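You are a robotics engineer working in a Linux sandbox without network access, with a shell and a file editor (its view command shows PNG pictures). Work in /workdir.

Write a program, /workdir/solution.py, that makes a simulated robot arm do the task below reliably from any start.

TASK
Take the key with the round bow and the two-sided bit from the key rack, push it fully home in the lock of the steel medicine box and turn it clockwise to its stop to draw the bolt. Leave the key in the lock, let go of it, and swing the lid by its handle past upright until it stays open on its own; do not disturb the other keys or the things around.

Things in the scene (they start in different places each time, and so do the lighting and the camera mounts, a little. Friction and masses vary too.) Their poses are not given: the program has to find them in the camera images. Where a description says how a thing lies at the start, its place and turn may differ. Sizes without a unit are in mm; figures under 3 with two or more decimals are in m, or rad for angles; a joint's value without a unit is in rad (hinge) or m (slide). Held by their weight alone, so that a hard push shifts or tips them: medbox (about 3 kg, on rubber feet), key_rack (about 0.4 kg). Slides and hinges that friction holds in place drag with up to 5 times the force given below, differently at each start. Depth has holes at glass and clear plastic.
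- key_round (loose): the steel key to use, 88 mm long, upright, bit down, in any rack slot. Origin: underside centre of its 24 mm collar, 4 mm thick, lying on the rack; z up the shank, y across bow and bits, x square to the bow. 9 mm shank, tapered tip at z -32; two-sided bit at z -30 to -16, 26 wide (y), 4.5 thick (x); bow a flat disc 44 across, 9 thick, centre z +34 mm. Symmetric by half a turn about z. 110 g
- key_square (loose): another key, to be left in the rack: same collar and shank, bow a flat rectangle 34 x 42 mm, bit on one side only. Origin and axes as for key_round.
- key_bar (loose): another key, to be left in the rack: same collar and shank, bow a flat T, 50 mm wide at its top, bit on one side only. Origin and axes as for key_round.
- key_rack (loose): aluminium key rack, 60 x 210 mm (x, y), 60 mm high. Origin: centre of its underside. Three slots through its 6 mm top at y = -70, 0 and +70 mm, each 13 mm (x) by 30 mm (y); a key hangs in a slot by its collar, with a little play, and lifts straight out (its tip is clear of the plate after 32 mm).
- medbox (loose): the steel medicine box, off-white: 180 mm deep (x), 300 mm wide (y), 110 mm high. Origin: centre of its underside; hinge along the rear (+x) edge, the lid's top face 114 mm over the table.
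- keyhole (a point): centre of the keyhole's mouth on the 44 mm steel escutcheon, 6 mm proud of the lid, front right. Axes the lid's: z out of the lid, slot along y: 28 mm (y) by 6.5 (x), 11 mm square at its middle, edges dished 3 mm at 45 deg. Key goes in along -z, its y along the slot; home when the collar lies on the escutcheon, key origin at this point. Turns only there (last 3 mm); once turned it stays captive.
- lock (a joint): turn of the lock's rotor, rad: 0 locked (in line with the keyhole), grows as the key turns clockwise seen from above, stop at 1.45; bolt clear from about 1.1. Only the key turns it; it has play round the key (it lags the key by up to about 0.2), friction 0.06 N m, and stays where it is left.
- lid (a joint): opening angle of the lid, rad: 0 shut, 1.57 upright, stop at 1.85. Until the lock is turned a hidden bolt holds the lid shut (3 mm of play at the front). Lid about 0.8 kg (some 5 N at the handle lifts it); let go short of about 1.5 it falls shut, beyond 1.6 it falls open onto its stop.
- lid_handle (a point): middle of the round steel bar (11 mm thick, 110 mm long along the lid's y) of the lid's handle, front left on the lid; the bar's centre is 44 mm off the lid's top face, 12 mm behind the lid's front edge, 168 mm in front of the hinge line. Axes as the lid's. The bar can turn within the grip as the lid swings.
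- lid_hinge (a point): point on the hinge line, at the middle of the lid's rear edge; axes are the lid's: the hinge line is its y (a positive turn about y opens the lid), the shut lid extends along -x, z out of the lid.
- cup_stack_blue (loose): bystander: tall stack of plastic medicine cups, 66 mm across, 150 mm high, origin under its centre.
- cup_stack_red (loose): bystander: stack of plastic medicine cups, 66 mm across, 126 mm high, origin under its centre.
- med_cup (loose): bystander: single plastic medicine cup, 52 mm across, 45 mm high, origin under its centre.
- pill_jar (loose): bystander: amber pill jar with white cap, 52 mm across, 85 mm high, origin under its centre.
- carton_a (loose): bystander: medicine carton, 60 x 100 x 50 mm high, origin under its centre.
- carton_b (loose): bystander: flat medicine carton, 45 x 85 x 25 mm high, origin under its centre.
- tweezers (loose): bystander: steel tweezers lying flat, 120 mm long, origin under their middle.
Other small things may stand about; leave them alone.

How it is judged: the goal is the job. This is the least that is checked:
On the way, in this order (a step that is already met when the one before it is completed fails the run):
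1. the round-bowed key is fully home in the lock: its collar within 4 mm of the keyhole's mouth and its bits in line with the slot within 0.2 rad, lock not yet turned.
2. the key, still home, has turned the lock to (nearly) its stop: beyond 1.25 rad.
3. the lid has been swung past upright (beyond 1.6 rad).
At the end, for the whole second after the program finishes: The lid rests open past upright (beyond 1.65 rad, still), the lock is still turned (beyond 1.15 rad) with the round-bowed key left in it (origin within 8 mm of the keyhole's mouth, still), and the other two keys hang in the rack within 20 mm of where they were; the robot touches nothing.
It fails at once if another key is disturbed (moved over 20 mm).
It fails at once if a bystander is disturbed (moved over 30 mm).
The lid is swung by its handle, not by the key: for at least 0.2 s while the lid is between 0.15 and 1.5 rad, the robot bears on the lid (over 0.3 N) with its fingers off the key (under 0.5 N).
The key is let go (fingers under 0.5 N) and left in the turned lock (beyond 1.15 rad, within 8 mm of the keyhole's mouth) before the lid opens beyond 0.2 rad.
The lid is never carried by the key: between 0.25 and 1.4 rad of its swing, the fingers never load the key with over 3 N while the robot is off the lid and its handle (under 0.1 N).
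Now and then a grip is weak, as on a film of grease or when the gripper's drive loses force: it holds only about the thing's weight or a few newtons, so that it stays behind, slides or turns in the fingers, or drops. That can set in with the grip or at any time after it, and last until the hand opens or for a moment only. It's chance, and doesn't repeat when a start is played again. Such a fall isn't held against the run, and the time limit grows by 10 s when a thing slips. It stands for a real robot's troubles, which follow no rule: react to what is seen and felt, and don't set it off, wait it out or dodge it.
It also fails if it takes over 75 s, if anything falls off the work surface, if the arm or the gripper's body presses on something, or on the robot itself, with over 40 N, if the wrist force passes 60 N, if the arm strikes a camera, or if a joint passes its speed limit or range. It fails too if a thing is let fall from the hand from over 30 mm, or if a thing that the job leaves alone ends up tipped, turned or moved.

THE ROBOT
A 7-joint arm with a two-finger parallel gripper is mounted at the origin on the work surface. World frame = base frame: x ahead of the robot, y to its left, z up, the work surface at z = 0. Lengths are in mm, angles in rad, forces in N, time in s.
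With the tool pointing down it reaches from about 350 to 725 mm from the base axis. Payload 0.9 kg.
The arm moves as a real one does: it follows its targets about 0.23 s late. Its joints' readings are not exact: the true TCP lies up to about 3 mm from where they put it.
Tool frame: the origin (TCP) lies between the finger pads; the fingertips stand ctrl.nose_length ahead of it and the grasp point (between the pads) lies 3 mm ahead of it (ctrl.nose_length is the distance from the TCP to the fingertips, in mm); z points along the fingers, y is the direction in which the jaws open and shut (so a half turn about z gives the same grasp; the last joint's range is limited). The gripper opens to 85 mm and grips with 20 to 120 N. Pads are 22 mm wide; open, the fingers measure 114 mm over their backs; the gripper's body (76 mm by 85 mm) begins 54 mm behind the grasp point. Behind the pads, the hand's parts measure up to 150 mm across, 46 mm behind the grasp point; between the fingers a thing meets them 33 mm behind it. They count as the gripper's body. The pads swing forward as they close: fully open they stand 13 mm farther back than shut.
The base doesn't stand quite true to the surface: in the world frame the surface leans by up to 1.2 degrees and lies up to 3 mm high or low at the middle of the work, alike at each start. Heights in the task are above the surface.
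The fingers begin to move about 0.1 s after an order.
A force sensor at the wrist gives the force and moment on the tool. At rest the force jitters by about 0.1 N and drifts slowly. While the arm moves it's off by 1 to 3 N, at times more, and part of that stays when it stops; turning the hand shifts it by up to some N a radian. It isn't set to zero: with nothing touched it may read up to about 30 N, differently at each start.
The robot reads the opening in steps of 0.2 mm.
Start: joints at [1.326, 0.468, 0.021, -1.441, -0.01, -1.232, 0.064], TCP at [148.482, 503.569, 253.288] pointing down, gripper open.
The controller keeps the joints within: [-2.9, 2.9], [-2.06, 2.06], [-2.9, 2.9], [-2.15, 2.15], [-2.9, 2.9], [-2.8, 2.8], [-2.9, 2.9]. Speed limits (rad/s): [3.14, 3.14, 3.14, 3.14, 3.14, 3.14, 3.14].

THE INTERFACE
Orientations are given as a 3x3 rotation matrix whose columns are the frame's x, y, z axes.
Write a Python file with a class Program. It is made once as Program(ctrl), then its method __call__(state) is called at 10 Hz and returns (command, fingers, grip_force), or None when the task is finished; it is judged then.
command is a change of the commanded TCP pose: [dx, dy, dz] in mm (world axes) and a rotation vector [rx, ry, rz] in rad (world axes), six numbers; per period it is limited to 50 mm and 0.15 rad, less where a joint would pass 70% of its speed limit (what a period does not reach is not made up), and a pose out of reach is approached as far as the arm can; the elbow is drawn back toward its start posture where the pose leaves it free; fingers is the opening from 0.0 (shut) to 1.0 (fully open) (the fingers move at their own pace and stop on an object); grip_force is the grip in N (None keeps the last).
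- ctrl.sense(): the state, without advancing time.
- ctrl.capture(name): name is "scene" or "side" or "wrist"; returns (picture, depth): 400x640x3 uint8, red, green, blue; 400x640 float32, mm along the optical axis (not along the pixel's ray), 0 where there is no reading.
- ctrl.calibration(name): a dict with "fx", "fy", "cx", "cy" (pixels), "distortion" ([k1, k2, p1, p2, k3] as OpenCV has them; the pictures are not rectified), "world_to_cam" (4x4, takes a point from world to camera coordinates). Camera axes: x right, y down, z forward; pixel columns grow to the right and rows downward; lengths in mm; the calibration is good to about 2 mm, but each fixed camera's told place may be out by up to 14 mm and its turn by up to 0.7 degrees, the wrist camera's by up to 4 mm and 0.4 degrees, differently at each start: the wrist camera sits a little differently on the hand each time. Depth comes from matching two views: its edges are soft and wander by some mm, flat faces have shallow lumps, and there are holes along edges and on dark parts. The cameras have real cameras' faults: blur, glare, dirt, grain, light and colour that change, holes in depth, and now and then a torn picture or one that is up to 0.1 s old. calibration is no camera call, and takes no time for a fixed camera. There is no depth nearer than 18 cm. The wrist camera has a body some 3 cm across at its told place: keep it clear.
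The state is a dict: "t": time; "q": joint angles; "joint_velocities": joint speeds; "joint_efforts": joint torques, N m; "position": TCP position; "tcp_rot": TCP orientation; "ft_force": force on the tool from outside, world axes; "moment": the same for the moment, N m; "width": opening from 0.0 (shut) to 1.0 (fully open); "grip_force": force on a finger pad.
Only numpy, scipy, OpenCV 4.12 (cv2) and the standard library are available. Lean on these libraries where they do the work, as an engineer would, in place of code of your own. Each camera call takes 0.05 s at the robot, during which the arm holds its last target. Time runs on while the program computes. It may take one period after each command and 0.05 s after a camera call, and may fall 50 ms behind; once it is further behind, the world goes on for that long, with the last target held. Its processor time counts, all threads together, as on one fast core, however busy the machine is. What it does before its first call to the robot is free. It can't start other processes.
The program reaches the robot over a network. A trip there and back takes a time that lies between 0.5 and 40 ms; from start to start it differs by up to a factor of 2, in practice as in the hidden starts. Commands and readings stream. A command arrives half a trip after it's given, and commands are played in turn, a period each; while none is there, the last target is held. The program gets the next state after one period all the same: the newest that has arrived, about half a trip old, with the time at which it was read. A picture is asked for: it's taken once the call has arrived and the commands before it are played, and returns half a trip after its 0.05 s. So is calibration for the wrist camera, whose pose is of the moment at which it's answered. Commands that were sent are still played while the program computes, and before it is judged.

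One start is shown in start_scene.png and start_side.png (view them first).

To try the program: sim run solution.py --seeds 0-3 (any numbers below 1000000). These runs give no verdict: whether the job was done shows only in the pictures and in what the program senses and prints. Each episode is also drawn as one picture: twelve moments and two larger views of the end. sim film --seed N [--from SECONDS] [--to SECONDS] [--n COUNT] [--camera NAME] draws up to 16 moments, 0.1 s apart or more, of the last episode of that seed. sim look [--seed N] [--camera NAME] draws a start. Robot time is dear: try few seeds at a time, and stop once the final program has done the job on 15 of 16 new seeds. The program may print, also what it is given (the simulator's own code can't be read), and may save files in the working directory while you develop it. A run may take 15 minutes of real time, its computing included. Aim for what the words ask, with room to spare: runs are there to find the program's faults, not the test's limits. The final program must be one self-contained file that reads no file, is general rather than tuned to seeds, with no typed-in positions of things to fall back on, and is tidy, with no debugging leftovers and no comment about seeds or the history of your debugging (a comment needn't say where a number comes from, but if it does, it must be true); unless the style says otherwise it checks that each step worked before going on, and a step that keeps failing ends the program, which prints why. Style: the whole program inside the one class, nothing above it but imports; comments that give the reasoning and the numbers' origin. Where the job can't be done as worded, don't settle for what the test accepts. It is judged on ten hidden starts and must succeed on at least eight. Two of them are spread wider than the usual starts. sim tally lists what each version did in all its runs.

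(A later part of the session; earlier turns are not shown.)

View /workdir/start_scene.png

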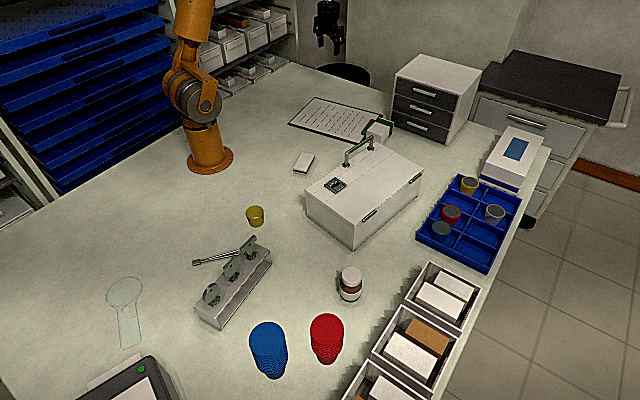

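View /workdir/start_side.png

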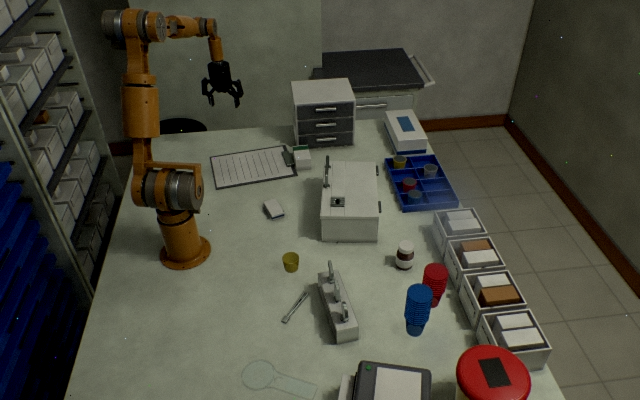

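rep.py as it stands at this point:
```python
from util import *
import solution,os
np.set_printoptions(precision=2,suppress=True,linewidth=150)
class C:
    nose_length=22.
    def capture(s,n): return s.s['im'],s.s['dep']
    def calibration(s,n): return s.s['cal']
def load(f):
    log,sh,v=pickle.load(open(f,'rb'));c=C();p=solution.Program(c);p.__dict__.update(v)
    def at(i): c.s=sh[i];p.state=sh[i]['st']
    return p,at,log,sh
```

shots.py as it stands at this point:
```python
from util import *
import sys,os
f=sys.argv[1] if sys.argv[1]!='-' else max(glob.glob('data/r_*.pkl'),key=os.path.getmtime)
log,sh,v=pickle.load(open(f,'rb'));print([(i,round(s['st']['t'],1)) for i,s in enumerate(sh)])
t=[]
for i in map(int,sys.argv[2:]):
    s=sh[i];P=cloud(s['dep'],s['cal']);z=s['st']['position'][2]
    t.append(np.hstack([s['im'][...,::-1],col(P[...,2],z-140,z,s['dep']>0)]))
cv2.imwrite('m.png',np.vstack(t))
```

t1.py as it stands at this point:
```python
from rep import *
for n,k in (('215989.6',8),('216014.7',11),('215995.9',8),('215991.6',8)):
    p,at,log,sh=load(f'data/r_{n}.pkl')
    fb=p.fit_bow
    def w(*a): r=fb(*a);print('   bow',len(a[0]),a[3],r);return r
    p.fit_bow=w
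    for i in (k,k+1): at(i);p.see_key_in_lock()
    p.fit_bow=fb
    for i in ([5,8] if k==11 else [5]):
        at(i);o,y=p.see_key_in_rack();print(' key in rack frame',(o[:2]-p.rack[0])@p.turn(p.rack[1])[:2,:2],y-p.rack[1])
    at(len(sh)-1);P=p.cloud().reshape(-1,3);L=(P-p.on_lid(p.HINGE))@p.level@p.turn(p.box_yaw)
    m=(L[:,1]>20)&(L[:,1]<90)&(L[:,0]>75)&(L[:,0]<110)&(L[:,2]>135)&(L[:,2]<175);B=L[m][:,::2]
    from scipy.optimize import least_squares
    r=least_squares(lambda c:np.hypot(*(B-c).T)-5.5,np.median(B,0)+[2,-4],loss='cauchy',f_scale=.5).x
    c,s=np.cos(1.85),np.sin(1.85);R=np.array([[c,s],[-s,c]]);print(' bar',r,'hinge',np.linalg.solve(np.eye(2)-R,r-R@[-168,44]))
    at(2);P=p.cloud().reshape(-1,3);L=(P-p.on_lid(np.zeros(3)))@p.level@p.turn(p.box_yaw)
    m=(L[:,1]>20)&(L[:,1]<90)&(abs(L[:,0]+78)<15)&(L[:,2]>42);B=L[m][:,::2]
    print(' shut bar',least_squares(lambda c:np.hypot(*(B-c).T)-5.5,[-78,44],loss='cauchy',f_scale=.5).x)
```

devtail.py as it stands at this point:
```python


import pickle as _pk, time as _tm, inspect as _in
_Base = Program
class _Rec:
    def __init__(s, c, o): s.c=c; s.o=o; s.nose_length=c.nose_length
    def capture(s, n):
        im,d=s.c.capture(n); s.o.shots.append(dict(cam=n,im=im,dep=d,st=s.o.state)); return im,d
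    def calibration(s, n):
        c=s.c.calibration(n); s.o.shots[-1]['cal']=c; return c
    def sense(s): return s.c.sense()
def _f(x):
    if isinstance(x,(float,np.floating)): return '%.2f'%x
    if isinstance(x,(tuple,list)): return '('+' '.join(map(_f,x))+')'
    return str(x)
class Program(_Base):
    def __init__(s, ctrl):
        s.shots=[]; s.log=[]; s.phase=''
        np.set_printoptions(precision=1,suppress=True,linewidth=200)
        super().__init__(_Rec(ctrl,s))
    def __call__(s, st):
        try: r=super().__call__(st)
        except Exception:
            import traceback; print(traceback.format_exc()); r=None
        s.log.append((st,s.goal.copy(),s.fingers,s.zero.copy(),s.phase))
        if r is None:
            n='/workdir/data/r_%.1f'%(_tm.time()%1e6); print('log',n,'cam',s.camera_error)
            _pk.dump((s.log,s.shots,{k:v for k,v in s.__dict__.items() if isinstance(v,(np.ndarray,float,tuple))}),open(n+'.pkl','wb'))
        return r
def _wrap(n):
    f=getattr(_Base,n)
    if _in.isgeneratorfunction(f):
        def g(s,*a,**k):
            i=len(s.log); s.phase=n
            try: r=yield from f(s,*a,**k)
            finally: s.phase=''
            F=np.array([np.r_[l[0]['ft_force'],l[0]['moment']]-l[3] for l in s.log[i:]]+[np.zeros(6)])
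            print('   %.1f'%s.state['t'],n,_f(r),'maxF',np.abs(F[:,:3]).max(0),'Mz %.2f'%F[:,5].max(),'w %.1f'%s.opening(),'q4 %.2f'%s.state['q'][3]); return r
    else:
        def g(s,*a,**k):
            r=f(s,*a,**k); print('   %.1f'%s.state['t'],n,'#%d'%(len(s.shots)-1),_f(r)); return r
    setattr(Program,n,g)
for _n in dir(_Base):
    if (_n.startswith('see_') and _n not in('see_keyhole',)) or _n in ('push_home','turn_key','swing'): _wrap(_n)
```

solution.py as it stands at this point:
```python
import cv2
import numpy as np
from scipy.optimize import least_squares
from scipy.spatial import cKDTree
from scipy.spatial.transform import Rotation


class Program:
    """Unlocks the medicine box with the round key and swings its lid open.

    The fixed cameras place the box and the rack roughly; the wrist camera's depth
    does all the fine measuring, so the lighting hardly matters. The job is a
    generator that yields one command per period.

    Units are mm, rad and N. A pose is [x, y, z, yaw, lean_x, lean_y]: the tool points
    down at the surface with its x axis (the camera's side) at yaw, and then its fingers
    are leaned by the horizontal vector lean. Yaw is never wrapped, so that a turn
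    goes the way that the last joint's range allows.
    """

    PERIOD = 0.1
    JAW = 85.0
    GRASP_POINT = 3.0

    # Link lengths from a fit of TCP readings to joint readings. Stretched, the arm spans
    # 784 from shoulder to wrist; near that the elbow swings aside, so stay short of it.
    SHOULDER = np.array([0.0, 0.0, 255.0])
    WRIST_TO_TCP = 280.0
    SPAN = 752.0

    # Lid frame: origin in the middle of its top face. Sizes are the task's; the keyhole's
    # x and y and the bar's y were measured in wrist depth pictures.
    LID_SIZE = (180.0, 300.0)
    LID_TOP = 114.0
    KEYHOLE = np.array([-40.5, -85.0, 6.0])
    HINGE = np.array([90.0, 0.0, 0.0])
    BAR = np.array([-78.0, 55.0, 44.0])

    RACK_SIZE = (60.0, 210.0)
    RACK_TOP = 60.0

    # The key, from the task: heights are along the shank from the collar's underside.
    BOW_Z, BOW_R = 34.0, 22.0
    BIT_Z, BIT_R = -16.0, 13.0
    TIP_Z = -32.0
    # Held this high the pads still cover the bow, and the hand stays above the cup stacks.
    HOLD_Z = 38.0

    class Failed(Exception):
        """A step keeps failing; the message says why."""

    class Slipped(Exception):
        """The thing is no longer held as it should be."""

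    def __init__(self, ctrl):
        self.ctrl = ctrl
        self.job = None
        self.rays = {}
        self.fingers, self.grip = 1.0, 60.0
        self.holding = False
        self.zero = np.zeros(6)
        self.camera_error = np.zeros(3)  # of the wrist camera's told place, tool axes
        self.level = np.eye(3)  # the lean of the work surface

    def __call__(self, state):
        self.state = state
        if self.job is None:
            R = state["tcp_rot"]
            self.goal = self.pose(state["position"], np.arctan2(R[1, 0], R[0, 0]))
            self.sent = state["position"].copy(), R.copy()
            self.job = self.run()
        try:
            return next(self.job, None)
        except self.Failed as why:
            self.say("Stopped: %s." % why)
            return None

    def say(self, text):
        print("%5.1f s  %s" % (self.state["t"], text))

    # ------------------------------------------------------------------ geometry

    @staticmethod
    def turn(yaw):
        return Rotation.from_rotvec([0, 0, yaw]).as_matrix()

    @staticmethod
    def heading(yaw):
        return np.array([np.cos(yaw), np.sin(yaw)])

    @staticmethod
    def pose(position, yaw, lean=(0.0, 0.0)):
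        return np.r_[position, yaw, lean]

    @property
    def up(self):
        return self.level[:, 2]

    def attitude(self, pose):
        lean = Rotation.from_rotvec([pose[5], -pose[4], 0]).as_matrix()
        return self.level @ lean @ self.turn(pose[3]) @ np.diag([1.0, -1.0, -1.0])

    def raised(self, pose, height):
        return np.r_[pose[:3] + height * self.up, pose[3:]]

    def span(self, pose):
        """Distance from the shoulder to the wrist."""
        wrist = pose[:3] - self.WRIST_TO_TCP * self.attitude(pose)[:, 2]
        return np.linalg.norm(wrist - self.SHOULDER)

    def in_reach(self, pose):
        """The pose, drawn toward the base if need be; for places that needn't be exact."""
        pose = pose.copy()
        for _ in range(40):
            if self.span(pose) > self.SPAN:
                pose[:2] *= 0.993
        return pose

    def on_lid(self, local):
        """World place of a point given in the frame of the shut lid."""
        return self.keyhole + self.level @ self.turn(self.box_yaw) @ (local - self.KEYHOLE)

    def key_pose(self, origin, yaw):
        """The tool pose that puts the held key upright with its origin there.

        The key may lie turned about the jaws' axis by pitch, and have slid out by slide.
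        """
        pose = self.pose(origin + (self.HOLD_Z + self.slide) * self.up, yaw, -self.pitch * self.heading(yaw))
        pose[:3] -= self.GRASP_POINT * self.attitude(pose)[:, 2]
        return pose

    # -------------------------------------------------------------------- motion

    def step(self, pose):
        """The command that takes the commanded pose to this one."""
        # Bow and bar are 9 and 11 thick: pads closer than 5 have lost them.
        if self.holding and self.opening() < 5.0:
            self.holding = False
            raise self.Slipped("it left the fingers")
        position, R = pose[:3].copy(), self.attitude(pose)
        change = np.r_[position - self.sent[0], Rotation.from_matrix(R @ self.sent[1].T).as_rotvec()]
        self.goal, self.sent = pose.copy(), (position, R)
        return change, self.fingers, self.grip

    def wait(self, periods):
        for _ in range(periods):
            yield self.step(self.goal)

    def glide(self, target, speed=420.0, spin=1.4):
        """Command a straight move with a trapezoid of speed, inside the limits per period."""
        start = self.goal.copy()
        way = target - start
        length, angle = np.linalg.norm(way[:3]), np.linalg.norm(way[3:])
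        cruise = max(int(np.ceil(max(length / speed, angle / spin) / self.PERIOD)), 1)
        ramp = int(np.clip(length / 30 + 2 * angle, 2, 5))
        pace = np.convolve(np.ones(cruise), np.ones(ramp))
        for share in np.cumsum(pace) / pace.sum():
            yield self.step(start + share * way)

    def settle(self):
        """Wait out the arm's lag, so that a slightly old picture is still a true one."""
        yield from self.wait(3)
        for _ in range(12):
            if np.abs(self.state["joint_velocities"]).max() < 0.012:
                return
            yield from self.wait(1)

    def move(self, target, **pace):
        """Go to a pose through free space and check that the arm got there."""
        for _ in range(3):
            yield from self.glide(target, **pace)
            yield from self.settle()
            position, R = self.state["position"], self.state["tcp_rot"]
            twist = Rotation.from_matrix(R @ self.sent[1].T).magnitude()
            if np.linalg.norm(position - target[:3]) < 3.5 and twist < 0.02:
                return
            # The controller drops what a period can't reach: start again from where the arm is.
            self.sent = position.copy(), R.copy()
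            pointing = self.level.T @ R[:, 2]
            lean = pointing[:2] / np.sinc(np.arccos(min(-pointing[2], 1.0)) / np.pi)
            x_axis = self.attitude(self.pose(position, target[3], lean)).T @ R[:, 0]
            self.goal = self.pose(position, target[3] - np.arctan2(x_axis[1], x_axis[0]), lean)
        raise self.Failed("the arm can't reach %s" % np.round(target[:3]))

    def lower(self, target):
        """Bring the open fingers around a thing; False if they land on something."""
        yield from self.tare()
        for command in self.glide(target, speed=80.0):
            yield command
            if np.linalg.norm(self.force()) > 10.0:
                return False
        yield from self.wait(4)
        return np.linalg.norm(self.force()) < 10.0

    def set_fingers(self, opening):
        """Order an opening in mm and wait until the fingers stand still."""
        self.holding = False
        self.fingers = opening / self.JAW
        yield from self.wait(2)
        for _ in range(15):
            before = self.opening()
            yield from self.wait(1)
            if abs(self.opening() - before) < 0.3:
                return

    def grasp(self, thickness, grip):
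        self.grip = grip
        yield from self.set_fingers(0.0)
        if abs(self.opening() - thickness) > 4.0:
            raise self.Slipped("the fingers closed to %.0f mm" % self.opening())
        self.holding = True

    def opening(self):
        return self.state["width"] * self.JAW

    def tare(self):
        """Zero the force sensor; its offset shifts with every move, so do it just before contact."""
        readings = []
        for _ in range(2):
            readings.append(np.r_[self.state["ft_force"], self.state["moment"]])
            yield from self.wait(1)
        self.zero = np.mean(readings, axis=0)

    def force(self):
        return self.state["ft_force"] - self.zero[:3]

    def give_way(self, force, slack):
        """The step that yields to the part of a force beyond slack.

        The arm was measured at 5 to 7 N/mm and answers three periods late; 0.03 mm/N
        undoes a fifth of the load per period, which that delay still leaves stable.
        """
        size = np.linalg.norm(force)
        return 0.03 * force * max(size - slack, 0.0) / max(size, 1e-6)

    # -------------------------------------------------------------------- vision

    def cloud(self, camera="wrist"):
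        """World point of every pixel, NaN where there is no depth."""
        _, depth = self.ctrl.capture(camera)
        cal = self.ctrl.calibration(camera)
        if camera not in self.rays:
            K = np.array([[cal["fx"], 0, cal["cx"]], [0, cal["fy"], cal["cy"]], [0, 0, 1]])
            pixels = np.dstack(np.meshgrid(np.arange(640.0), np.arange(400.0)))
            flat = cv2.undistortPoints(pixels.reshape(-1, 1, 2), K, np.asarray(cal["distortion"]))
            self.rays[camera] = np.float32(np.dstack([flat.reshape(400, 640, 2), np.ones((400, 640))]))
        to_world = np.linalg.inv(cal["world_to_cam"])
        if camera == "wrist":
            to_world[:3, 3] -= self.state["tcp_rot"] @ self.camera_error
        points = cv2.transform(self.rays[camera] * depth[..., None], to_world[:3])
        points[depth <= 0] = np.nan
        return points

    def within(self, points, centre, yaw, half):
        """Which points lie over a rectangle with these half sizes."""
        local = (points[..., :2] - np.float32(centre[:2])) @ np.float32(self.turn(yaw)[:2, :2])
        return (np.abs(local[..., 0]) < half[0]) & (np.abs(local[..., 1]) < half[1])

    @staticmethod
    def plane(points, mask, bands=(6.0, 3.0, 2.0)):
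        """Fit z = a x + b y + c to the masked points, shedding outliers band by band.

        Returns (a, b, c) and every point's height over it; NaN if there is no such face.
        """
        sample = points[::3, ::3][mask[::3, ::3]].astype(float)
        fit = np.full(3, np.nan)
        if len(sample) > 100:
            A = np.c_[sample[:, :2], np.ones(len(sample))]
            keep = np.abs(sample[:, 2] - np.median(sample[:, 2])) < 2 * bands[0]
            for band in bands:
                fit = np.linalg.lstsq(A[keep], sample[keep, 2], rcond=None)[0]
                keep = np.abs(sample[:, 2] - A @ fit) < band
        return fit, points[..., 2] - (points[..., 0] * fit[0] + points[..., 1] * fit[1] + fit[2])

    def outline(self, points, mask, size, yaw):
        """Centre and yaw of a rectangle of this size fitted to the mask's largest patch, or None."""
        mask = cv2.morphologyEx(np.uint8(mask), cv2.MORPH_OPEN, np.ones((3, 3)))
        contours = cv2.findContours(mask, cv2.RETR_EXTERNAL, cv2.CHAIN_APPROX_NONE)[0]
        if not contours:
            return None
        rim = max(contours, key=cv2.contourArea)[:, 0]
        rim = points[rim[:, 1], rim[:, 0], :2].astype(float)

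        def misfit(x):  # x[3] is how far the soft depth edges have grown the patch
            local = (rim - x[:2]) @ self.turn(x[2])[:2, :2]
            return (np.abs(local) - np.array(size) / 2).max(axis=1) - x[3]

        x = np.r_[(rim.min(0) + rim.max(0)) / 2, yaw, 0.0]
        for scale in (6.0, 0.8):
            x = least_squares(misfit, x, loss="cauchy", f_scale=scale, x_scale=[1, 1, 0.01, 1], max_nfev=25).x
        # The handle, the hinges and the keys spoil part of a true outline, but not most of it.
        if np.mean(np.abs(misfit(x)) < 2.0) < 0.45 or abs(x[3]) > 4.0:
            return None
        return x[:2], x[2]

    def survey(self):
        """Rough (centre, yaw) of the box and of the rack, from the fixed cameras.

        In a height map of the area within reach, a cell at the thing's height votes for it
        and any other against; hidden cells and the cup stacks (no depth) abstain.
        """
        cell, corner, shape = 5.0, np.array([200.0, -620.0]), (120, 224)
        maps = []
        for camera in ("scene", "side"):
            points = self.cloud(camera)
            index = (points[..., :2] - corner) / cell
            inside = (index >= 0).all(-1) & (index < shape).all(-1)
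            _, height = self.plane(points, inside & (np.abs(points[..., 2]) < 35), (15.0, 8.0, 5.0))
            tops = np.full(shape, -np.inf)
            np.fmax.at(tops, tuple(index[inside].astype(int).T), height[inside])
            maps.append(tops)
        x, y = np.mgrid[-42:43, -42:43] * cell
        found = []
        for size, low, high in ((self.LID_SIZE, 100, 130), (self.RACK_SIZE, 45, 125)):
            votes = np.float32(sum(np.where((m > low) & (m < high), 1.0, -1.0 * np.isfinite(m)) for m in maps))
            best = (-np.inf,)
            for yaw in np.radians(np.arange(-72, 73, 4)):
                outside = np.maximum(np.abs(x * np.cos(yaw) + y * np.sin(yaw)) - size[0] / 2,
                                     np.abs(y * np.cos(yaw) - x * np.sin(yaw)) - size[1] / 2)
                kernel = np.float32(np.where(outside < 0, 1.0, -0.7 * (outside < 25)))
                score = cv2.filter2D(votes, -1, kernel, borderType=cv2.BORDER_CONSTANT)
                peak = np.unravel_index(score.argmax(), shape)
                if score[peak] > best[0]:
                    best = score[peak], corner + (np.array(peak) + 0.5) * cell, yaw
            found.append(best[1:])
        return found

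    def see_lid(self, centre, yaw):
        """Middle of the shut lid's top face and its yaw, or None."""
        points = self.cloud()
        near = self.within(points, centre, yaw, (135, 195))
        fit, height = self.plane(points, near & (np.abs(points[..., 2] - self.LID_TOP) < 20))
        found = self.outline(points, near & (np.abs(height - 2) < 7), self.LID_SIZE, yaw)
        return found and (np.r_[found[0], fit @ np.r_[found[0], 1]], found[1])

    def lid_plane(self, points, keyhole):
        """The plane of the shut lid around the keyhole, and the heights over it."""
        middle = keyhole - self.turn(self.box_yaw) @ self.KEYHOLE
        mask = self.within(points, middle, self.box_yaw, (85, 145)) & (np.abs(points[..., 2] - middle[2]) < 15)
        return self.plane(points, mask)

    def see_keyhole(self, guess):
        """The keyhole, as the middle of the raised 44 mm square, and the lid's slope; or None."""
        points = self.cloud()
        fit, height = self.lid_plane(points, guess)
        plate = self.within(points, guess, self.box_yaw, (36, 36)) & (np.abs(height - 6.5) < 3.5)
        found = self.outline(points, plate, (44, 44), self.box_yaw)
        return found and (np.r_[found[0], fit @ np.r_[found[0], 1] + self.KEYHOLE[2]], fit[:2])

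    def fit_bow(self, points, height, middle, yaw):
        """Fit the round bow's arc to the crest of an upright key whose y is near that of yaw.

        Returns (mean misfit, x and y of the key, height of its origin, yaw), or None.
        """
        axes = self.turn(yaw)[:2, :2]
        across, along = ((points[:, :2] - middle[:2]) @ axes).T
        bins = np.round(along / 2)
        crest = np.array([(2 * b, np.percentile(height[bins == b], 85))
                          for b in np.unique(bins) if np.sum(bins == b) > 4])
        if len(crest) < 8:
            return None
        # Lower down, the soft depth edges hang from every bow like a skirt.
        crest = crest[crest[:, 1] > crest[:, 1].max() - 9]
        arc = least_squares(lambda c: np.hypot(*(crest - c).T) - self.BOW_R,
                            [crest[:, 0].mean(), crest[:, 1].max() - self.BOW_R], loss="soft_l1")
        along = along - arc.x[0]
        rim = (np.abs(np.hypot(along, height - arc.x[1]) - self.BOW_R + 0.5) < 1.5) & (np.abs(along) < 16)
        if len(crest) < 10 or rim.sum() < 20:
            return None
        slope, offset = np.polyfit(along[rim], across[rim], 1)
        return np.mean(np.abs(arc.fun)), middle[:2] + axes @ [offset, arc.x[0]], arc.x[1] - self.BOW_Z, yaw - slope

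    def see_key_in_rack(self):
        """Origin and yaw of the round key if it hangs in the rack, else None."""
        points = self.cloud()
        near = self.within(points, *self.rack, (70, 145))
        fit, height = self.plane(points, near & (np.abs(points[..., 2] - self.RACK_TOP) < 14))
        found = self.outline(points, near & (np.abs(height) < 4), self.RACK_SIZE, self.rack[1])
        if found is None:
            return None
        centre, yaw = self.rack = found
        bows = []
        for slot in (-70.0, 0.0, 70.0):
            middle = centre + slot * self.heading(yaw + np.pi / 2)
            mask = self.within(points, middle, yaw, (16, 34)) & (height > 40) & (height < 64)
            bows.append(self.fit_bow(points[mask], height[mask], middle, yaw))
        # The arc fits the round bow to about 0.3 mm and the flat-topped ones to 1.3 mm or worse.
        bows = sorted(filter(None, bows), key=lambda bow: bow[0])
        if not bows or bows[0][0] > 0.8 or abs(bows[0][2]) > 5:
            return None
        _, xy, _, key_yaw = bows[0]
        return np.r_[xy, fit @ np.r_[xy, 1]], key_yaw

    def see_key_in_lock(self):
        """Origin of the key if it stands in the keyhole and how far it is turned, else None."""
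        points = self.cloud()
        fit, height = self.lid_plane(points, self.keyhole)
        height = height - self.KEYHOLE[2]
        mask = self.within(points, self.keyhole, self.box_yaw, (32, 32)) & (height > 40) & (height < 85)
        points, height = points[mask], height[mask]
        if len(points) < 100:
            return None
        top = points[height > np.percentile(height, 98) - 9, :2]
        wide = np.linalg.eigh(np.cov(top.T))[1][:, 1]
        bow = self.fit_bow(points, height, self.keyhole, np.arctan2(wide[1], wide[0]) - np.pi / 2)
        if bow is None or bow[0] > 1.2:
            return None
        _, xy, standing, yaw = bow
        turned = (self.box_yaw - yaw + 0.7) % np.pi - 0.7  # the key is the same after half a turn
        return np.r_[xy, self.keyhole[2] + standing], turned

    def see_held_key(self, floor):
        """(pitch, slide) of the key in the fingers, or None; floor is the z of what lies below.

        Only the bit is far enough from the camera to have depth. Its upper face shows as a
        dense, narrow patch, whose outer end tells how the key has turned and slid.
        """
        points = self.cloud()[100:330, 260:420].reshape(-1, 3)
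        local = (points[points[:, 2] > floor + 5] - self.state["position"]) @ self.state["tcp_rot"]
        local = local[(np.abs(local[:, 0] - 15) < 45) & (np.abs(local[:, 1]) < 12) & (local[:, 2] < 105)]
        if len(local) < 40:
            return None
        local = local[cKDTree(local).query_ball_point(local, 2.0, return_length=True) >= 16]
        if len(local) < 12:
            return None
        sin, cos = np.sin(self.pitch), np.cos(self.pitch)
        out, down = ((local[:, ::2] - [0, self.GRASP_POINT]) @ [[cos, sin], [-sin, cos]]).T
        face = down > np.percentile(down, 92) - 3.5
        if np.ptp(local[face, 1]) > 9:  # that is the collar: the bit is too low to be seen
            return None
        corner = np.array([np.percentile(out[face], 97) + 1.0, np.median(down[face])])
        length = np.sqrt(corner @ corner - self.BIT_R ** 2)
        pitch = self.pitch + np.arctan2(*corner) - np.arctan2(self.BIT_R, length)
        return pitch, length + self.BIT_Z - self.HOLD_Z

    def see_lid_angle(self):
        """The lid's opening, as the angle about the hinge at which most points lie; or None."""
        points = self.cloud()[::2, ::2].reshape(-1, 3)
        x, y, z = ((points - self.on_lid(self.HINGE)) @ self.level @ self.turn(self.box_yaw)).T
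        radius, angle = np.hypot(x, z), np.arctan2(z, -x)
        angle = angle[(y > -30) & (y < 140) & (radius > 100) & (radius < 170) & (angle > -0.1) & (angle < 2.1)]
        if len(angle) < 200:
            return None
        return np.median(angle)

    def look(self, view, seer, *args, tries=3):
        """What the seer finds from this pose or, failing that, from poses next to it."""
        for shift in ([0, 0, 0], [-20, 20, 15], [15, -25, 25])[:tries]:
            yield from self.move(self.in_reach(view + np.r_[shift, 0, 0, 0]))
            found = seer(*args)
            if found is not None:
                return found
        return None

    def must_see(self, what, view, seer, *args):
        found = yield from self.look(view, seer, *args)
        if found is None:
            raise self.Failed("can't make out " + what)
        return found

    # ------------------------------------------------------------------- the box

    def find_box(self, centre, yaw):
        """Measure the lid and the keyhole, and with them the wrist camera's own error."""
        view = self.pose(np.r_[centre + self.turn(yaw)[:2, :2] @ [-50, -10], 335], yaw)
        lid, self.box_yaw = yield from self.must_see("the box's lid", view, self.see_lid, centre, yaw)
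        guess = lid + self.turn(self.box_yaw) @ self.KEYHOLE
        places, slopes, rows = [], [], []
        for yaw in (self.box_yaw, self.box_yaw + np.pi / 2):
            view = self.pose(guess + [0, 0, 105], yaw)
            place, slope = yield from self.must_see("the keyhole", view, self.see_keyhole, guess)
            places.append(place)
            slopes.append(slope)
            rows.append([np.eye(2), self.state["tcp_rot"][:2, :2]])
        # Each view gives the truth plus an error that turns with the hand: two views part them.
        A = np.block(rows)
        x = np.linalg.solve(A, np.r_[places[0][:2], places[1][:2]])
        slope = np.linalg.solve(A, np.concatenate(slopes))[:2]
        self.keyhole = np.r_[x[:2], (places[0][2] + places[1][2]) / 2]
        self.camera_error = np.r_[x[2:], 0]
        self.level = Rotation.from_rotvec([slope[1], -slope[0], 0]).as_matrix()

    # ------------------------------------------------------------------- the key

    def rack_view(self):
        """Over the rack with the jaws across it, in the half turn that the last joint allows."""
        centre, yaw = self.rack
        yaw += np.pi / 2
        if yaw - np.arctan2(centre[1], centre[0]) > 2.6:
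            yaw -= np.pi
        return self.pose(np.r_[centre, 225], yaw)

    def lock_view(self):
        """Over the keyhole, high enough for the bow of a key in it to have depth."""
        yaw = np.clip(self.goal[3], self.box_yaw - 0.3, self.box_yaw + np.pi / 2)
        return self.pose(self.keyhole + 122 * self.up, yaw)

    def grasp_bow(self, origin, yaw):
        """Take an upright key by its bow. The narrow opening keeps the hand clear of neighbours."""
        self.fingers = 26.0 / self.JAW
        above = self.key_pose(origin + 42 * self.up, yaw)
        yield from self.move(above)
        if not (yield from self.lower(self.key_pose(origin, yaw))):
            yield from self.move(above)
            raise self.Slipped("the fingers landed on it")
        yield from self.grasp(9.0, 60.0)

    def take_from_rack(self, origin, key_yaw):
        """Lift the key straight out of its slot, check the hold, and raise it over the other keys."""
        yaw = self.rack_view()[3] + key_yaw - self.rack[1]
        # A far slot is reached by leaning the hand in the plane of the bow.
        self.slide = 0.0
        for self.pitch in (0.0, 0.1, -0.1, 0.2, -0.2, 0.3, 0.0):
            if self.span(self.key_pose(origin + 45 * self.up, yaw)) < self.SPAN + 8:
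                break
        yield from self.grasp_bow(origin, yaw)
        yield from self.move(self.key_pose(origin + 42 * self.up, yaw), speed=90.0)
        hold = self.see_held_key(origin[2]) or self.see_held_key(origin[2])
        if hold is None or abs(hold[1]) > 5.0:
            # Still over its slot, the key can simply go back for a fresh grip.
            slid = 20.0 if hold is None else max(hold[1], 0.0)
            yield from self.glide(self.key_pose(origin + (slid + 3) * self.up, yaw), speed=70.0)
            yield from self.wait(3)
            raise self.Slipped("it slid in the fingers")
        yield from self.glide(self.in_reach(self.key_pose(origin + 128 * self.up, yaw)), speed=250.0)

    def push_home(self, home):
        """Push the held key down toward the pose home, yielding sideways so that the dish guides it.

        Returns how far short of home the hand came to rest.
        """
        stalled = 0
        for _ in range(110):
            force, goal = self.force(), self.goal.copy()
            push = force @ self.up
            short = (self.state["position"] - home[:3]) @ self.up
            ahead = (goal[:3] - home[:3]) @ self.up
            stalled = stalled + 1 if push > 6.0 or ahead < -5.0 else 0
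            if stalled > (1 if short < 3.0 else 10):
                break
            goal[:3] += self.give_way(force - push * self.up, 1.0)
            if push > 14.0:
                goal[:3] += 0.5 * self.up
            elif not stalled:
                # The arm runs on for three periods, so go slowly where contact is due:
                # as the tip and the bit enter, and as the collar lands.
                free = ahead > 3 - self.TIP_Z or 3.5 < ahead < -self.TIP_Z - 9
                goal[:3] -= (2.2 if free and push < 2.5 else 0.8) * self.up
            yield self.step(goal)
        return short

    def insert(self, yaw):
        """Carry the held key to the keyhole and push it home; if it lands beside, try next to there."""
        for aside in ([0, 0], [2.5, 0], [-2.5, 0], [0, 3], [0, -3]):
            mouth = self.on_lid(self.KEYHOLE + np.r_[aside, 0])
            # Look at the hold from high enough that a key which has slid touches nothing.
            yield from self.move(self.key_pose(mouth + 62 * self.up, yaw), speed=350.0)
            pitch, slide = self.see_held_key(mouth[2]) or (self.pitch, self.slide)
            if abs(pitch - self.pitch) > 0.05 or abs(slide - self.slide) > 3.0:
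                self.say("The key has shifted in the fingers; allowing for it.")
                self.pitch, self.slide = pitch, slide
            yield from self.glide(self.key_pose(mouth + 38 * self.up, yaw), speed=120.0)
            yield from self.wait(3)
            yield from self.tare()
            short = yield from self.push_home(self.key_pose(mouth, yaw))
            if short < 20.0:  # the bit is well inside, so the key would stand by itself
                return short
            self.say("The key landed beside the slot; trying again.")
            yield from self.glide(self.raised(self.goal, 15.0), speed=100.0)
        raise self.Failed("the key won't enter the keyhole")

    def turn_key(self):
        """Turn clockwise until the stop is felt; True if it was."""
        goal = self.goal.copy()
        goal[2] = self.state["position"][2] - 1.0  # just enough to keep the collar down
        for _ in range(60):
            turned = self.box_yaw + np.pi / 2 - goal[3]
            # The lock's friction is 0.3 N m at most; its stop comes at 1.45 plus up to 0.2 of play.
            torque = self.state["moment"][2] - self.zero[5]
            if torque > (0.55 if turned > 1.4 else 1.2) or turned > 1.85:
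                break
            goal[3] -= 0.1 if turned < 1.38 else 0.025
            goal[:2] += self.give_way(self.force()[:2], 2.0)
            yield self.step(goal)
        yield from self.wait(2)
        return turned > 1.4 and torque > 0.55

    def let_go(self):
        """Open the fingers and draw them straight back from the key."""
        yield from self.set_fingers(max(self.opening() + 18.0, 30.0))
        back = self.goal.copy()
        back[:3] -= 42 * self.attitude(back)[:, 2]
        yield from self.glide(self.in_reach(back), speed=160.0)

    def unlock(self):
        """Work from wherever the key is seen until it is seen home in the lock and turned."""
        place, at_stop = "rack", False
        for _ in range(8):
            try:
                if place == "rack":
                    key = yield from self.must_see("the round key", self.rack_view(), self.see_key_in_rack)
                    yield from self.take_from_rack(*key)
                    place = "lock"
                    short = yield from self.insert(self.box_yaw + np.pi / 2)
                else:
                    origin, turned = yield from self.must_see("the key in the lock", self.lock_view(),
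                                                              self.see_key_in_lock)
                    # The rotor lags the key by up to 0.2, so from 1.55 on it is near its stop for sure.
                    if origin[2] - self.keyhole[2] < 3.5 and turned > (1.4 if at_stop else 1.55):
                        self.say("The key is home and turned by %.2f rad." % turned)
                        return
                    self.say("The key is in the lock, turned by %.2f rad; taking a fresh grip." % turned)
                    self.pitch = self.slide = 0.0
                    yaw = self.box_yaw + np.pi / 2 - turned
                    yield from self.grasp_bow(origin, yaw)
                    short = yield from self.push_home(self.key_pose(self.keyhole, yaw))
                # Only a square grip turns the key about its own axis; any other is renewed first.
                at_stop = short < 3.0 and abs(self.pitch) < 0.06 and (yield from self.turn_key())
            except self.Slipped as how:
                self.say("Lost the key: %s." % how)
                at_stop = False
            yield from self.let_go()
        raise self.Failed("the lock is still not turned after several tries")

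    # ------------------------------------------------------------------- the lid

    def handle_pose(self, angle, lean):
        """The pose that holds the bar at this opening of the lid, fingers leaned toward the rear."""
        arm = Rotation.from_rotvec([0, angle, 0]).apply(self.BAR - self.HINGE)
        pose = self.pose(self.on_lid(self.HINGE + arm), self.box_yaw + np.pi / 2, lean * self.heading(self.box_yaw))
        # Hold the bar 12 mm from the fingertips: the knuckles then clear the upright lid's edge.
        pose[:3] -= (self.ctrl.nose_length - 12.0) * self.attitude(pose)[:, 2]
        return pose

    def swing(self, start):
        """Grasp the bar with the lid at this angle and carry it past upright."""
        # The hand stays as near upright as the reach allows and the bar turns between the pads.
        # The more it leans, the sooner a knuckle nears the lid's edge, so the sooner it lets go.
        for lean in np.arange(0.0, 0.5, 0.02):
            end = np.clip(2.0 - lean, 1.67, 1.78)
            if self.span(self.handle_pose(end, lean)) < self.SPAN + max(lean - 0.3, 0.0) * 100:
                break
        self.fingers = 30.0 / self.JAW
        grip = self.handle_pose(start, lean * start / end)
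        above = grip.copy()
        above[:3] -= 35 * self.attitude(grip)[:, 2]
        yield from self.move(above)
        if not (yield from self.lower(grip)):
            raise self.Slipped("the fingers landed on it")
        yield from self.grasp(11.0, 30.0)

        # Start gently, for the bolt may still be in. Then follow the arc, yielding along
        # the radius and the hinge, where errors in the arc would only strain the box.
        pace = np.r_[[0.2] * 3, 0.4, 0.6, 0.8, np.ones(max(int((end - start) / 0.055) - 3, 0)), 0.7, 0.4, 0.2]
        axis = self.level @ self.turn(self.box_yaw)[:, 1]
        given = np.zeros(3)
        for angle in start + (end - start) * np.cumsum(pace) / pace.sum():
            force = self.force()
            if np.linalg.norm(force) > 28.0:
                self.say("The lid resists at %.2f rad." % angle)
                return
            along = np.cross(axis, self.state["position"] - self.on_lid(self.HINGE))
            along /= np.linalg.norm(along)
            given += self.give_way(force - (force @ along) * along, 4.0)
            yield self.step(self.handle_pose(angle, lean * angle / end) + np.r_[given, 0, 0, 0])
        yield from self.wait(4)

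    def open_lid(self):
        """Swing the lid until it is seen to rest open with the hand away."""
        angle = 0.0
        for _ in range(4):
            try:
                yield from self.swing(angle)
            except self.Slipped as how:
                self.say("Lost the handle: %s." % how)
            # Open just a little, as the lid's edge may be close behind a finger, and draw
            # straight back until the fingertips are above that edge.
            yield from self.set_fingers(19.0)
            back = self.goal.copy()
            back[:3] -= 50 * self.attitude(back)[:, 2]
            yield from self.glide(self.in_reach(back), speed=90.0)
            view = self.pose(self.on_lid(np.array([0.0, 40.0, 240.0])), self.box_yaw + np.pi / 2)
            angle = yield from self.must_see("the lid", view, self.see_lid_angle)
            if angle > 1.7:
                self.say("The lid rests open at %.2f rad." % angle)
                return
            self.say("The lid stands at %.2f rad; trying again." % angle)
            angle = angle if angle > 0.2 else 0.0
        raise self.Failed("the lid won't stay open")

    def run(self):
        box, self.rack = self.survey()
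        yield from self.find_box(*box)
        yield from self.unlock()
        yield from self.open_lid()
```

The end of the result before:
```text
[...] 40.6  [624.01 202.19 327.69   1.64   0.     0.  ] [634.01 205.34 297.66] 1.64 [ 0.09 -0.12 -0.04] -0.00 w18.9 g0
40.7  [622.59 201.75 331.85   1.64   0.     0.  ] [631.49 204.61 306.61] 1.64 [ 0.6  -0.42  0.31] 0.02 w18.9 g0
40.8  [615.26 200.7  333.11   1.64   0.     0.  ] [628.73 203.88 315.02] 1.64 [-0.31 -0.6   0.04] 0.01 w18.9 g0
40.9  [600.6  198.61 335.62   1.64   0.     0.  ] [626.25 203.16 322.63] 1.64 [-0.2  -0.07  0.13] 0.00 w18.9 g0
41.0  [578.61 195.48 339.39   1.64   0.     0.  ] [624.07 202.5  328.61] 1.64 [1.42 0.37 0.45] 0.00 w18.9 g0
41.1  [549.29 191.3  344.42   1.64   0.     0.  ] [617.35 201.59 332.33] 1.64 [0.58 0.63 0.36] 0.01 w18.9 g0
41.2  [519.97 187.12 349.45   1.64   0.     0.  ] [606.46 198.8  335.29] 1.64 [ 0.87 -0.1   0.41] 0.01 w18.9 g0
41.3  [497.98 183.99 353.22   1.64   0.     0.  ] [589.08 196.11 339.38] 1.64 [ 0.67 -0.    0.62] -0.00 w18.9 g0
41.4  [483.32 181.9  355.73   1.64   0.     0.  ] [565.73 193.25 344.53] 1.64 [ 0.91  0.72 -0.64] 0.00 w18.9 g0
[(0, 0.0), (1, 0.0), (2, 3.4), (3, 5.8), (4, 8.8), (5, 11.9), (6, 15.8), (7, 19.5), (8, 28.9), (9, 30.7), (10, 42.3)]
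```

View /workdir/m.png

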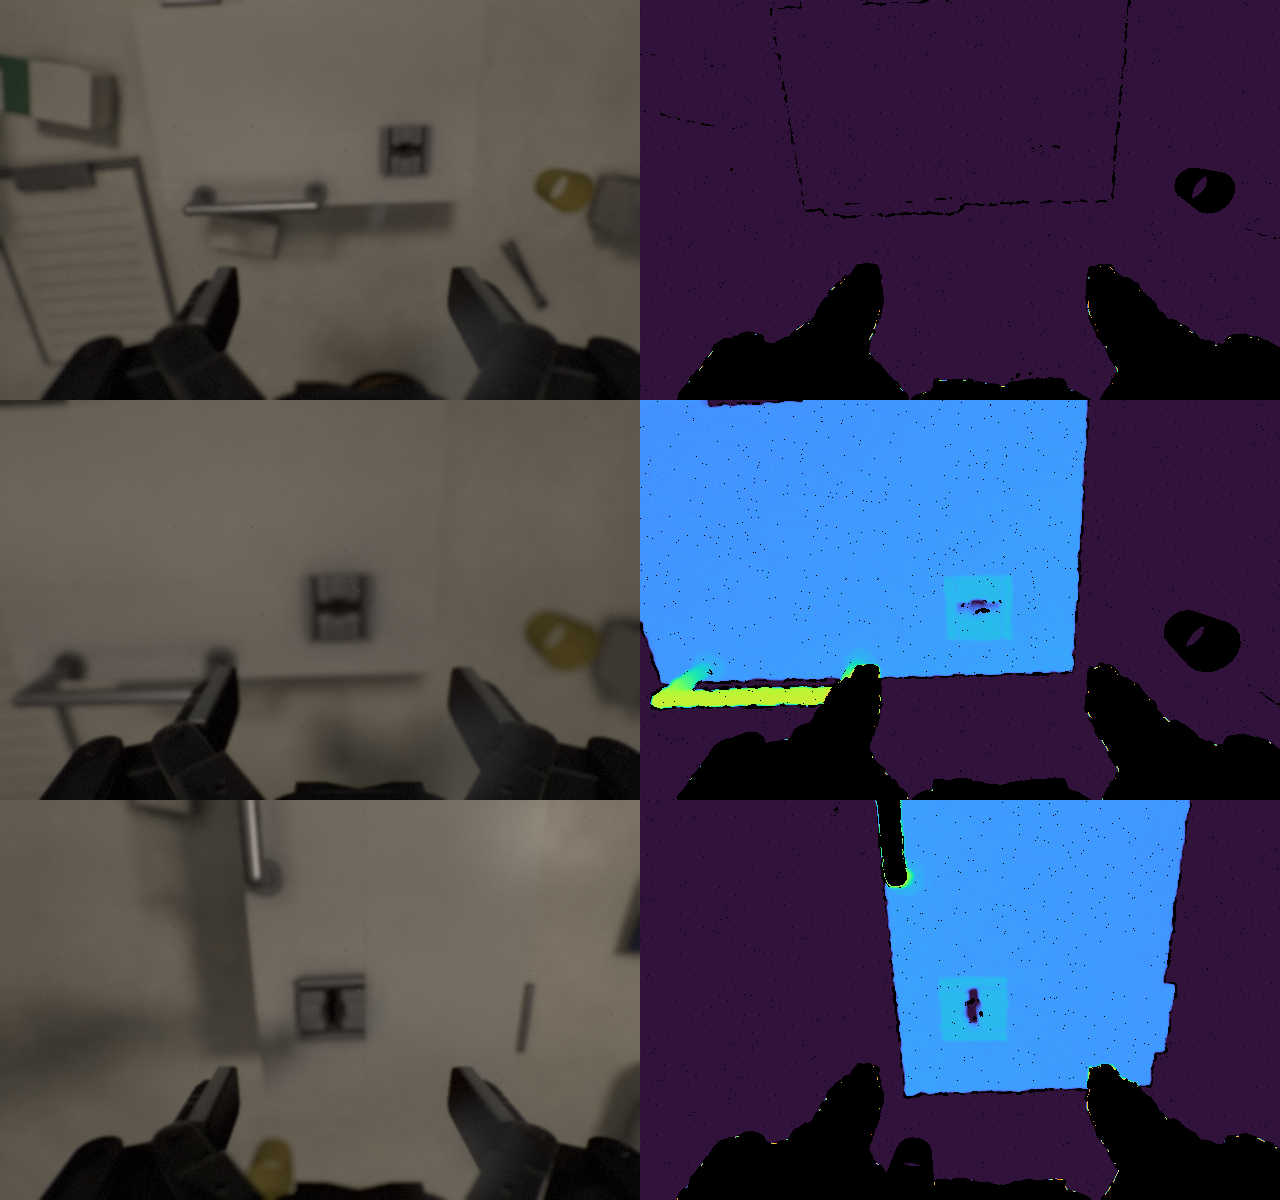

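```bash
cd /workdir; python3 - <<'E'
s=open('solution.py').read()
def rep(a,b):
    global s
    assert s.count(a)==1,(s.count(a),a); s=s.replace(a,b)
rep("""the keyhole's
    # x and y and the bar's y were measured""","""the keyhole's
    # x and y, the hinge's z and the bar's y were measured""")
rep("[90.0, 0.0, 0.0]","[90.0, 0.0, -4.0]")
rep("""        rim = points[rim[:, 1], rim[:, 0], :2].astype(float)
""","""        rim = rim[((rim > 2) & (rim < [637, 397])).all(axis=1)]  # the picture's border is no edge
        rim = points[rim[:, 1], rim[:, 0], :2].astype(float)
        if len(rim) < 60:
            return None
""")
rep("""        x = np.r_[(rim.min(0) + rim.max(0)) / 2, yaw, 0.0]
        for scale in (6.0, 0.8):""","""        axes = self.turn(yaw)[:2, :2]
        x = np.r_[axes @ ((rim @ axes).min(0) + (rim @ axes).max(0)) / 2, yaw, 0.0]
        for scale in (6.0, 2.0, 0.8):""")
rep("@ [-50, -10], 335]","@ [-25, 0], 345]")
rep("""    def outline(self""","""    @staticmethod
    def dense(points, radius, count):
        \"\"\"Which points lie on a real face; those that soft depth edges leave in mid-air are sparse.\"\"\"
        if len(points) == 0:
            return np.zeros(0, bool)
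        return cKDTree(points).query_ball_point(points, radius, return_length=True) >= count

    def outline(self""")
rep("""        if len(local) < 40:
            return None
        local = local[cKDTree(local).query_ball_point(local, 2.0, return_length=True) >= 16]
""","""        local = local[self.dense(local, 2.0, 16)]
""")
rep("""        points, height = points[mask], height[mask]
        if len(points) < 100:""","""        mask[mask] = self.dense(points[mask], 2.5, 12)
        points, height = points[mask], height[mask]
        if len(points) < 100:""")
rep("""(height > 40) & (height < 64)
            bows.append(self.fit_bow(points[mask], height[mask], middle, yaw))""","""(height > 40) & (height < 64)
            mask[mask] = self.dense(points[mask], 2.5, 10)
            bows.append(self.fit_bow(points[mask], height[mask], middle, yaw))""")
rep('''        """Bring the open fingers around a thing; False if they land on something."""
        yield from self.tare()
        for command in self.glide(target, speed=80.0):
            yield command
            if np.linalg.norm(self.force()) > 10.0:
                return False
        yield from self.wait(4)
        return np.linalg.norm(self.force()) < 10.0
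''','''        """Bring the open fingers around a thing, slowly while their tips pass its top."""
        above = self.goal.copy()
        passed = above + (target - above) * 14.0 / np.linalg.norm(target[:3] - above[:3])
        yield from self.tare()
        for command in chain(self.glide(passed, speed=28.0), self.glide(target, speed=70.0), self.wait(3)):
            yield command
            if np.linalg.norm(self.force()) > 8.0:
                yield from self.glide(above)
                raise self.Slipped("the fingers landed on it")
''')
rep("import cv2\n","from itertools import chain\n\nimport cv2\n")
rep("""        above = self.key_pose(origin + 42 * self.up, yaw)
        yield from self.move(above)
        if not (yield from self.lower(self.key_pose(origin, yaw))):
            yield from self.move(above)
            raise self.Slipped("the fingers landed on it")
""","""        yield from self.move(self.key_pose(origin + 43 * self.up, yaw))
        yield from self.lower(self.key_pose(origin, yaw))
""")
rep("""        above[:3] -= 35 * self.attitude(grip)[:, 2]
        yield from self.move(above)
        if not (yield from self.lower(grip)):
            raise self.Slipped("the fingers landed on it")
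""","""        above[:3] -= 25 * self.attitude(grip)[:, 2]
        yield from self.glide(self.raised(above, 25.0))
        yield from self.move(above, speed=120.0)
        yield from self.lower(grip)
""")
rep("""        yield from self.move(self.key_pose(origin + 42 * self.up, yaw), speed=90.0)
""","""        origin = yield from self.clear_slot(origin, yaw)
        yield from self.move(self.key_pose(origin + 42 * self.up, yaw), speed=90.0)
""")
rep('''    def take_from_rack(self''','''    def clear_slot(self, origin, yaw):
        """Ease the bit up into the slot; returns the origin over which it passed.

        The bit has only 2 mm to spare at each end and meets the plate after 10 mm of lift.
        If it catches there it lifts the rack, which is felt as 3 N or more. So centre the key
        in the slot first, let the joints' friction turn round, and rise slowly.
        """
        along = np.r_[self.heading(self.rack[1] + np.pi / 2), 0]
        place = (origin[:2] - self.rack[0]) @ along[:2]
        middle = origin + (70.0 * np.round(place / 70.0) - place) * along
        for shift in (0.0, 2.0, -2.0, 4.0, -4.0):
            origin = middle + shift * along
            yield from self.glide(self.key_pose(origin + 5 * self.up, yaw), speed=30.0)
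            yield from self.wait(3)
            yield from self.tare()
            caught = 0
            while caught < 2 and (self.goal - self.key_pose(origin, yaw))[:3] @ self.up < 20.0:
                yield self.step(self.raised(self.goal, 1.5))
                caught = caught + 1 if self.force() @ self.up < -1.8 else 0
            if not caught:
                return origin
            self.say("The bit caught under the rack's plate; shifting along the slot.")
            yield from self.glide(self.key_pose(origin + 5 * self.up, yaw), speed=50.0)
            yield from self.wait(2)
        raise self.Failed("the key won't come out of its slot")

    def take_from_rack(self''')
rep('''        goal[2] = self.state["position"][2] - 1.0  # just enough to keep the collar down
        for _ in range(60):
            turned = self.box_yaw + np.pi / 2 - goal[3]
            # The lock's friction is 0.3 N m at most; its stop comes at 1.45 plus up to 0.2 of play.
            torque = self.state["moment"][2] - self.zero[5]
            if torque > (0.55 if turned > 1.4 else 1.2) or turned > 1.85:
                break
            goal[3] -= 0.1 if turned < 1.38 else 0.025
            goal[:2] += self.give_way(self.force()[:2], 2.0)
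            yield self.step(goal)
        yield from self.wait(2)
        return turned > 1.4 and torque > 0.55
''','''        goal[2] = self.state["position"][2] - 0.5
        drag = 0.3  # N m, the lock's friction at its worst
        for count in range(60):
            # The stop comes at 1.45 plus up to 0.2 of play. Friction and the sensor's drift
            # are read just before that, and the stop is the rise over them.
            turned = self.box_yaw + np.pi / 2 - goal[3]
            torque = self.state["moment"][2] - self.zero[5]
            if turned < 1.45 and count > 3:
                drag = torque
            at_stop = turned >= 1.45 and torque > drag + 0.35
            if at_stop or torque > 1.3 or turned > 1.9:
                break
            goal[3] -= 0.1 if turned < 1.38 else 0.025
            goal[:3] += self.give_way(self.force() - 6.0 * self.up, 2.0)  # 6 N keep the collar down
            yield self.step(goal)
        yield from self.wait(2)
        return at_stop
''')
rep("""        yield from self.glide(self.in_reach(back), speed=160.0)
""","""        yield from self.glide(self.in_reach(back), speed=160.0)
""")
open('solution.py','w').write(s)
E
sed -i "s/'push_home','turn_key'/'push_home','clear_slot','turn_key'/" devtail.py
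cat > t2.py <<'E'
from rep import *
for n,k in (('215989.6',8),('216014.7',11),('215995.9',8),('215991.6',8)):
    p,at,log,sh=load(f'data/r_{n}.pkl');y0=p.box_yaw
    for dy in (-.12,0,.12): at(2);print(y0,p.see_lid(p.on_lid(np.zeros(3))[:2],y0+dy))
    for i in (k,k+1): at(i);print(p.see_key_in_lock())
    fb=p.fit_bow
    def w(*a): r=fb(*a);print('   bow',len(a[0]),r);return r
    p.fit_bow=w
    at(5);print(p.see_key_in_rack())
E
python3 t2.py; python3 shots.py data/r_215989.6.pkl 10
python3 - <<'E'
import sys;sys.path.insert(0,'/workdir')
from rep import *
for n in ('215989.6','216014.7'):
    p,at,log,sh=load(f'/workdir/data/r_{n}.pkl');at(len(sh)-1);P=p.cloud().reshape(-1,3);L=(P-p.on_lid(np.zeros(3)))@p.level@p.turn(p.box_yaw)
    for y in(-50,50,120):
        m=(abs(L[:,2]+5)<4)&(abs(L[:,1]-y)<10)&(L[:,0]<0)&(L[:,0]>-130);print(n,y,np.median(L[m,0]))
E
```

View /workdir/m.png

```text
-0.0920940933772891 (array([589.59, 251.36, 116.5 ]), np.float64(-0.09168446783417458))
-0.0920940933772891 (array([589.59, 251.36, 116.5 ]), np.float64(-0.09168446776357263))
-0.0920940933772891 (array([589.59, 251.36, 116.5 ]), np.float64(-0.09168446782408603))
(array([542.98, 170.77, 123.32]), np.float64(1.52944242037293))
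(array([542.6 , 171.38, 123.4 ]), np.float64(1.5226817504323822))
   bow 629 (np.float64(3.3846812306468133), array([ 482.48, -439.03]), np.float64(3.5527453892917578), np.float64(-0.22973508630685668))
   bow 545 (np.float64(0.17031884074200843), array([ 495.62, -375.18]), np.float64(0.1325338355593928), np.float64(-0.1936319095696615))
   bow 661 (np.float64(1.4471688547153743), array([ 513.77, -309.17]), np.float64(1.8436021792793653), np.float64(-0.24295047939110803))
(array([ 495.62, -375.18,   66.56]), np.float64(-0.1936319095696615))
0.1636453301829216 (array([558.61, 202.96, 115.88]), np.float64(0.16345456586449195))
0.1636453301829216 (array([558.61, 202.96, 115.88]), np.float64(0.1634545658481965))
0.1636453301829216 (array([558.61, 202.96, 115.88]), np.float64(0.16345456584039547))
(array([534.41, 111.97, 122.3 ]), np.float64(1.5301098013857681))
(array([534.58, 112.93, 122.43]), np.float64(1.53548410555411))
   bow 377 (np.float64(1.4183713650090166), array([ 588.23, -478.75]), np.float64(1.991401774946823), np.float64(0.3425214631342942))
   bow 713 (np.float64(3.2883247963498765), array([ 568.1 , -409.44]), np.float64(3.600583743431983), np.float64(0.20835961177218149))
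   bow 797 (np.float64(0.16051425301419897), array([ 550.57, -341.97]), np.float64(0.28961985720241756), np.float64(0.292686711265624))
(array([ 550.57, -341.97,   64.  ]), np.float64(0.292686711265624))
0.18439402547738945 (array([524.87,  76.13, 116.23]), np.float64(0.18518290643070742))
0.18439402547738945 (array([524.87,  76.13, 116.23]), np.float64(0.18518290646992247))
0.18439402547738945 (array([524.87,  76.13, 116.23]), np.float64(0.18518290646816485))
(array([502.4 , -14.9 , 123.27]), np.float64(1.5398080300105959))
(array([502.11, -14.12, 123.44]), np.float64(1.545134046242134))
   bow 382 (np.float64(0.18960008824654323), array([ 495.3 , -460.31]), np.float64(0.03293028272673837), np.float64(-0.43108148738894464))
   bow 752 (np.float64(3.162077682702212), array([ 527.13, -391.71]), np.float64(3.7918679540466016), np.float64(-0.47070794525795856))
   bow 571 (np.float64(1.4560426491235674), array([ 554.79, -330.5 ]), np.float64(2.0617925648146738), np.float64(-0.4396393414372707))
(array([ 495.3 , -460.31,   65.92]), np.float64(-0.43108148738894464))
0.06956318127236123 (array([471.65, 140.45, 117.79]), np.float64(0.10906068090455455))
0.06956318127236123 (array([471.65, 140.45, 117.79]), np.float64(0.10906068087729438))
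0.06956318127236123 (array([471.65, 140.45, 117.79]), np.float64(0.10906068085983996))
(array([441.15,  51.76, 124.76]), np.float64(1.5014237505436034))
(array([441.46,  52.42, 124.65]), np.float64(1.4952997457640687))
   bow 387 (np.float64(1.264350689639029), array([ 376.21, -401.53]), np.float64(1.6842144475002812), np.float64(0.11136857780003002))
   bow 516 (np.float64(0.19995584769922978), array([ 376.11, -335.96]), np.float64(0.37149416947731595), np.float64(0.038472847182846395))
   bow 984 (np.float64(3.0799099455637813), array([ 374.42, -263.81]), np.float64(3.2965193939714013), np.float64(-0.06709419200457817))
(array([ 376.11, -335.96,   67.21]), np.float64(0.038472847182846395))
[(0, 0.0), (1, 0.0), (2, 3.4), (3, 5.7), (4, 8.8), (5, 11.7), (6, 15.6), (7, 19.8), (8, 29.5), (9, 31.3), (10, 42.9)]
215989.6 -50 -87.38186452977831
215989.6 50 -87.4886447066404
215989.6 120 -86.48699686935095
216014.7 -50 -86.8616676854007
216014.7 50 -87.79267016620358
216014.7 120 -87.08600185113363
```

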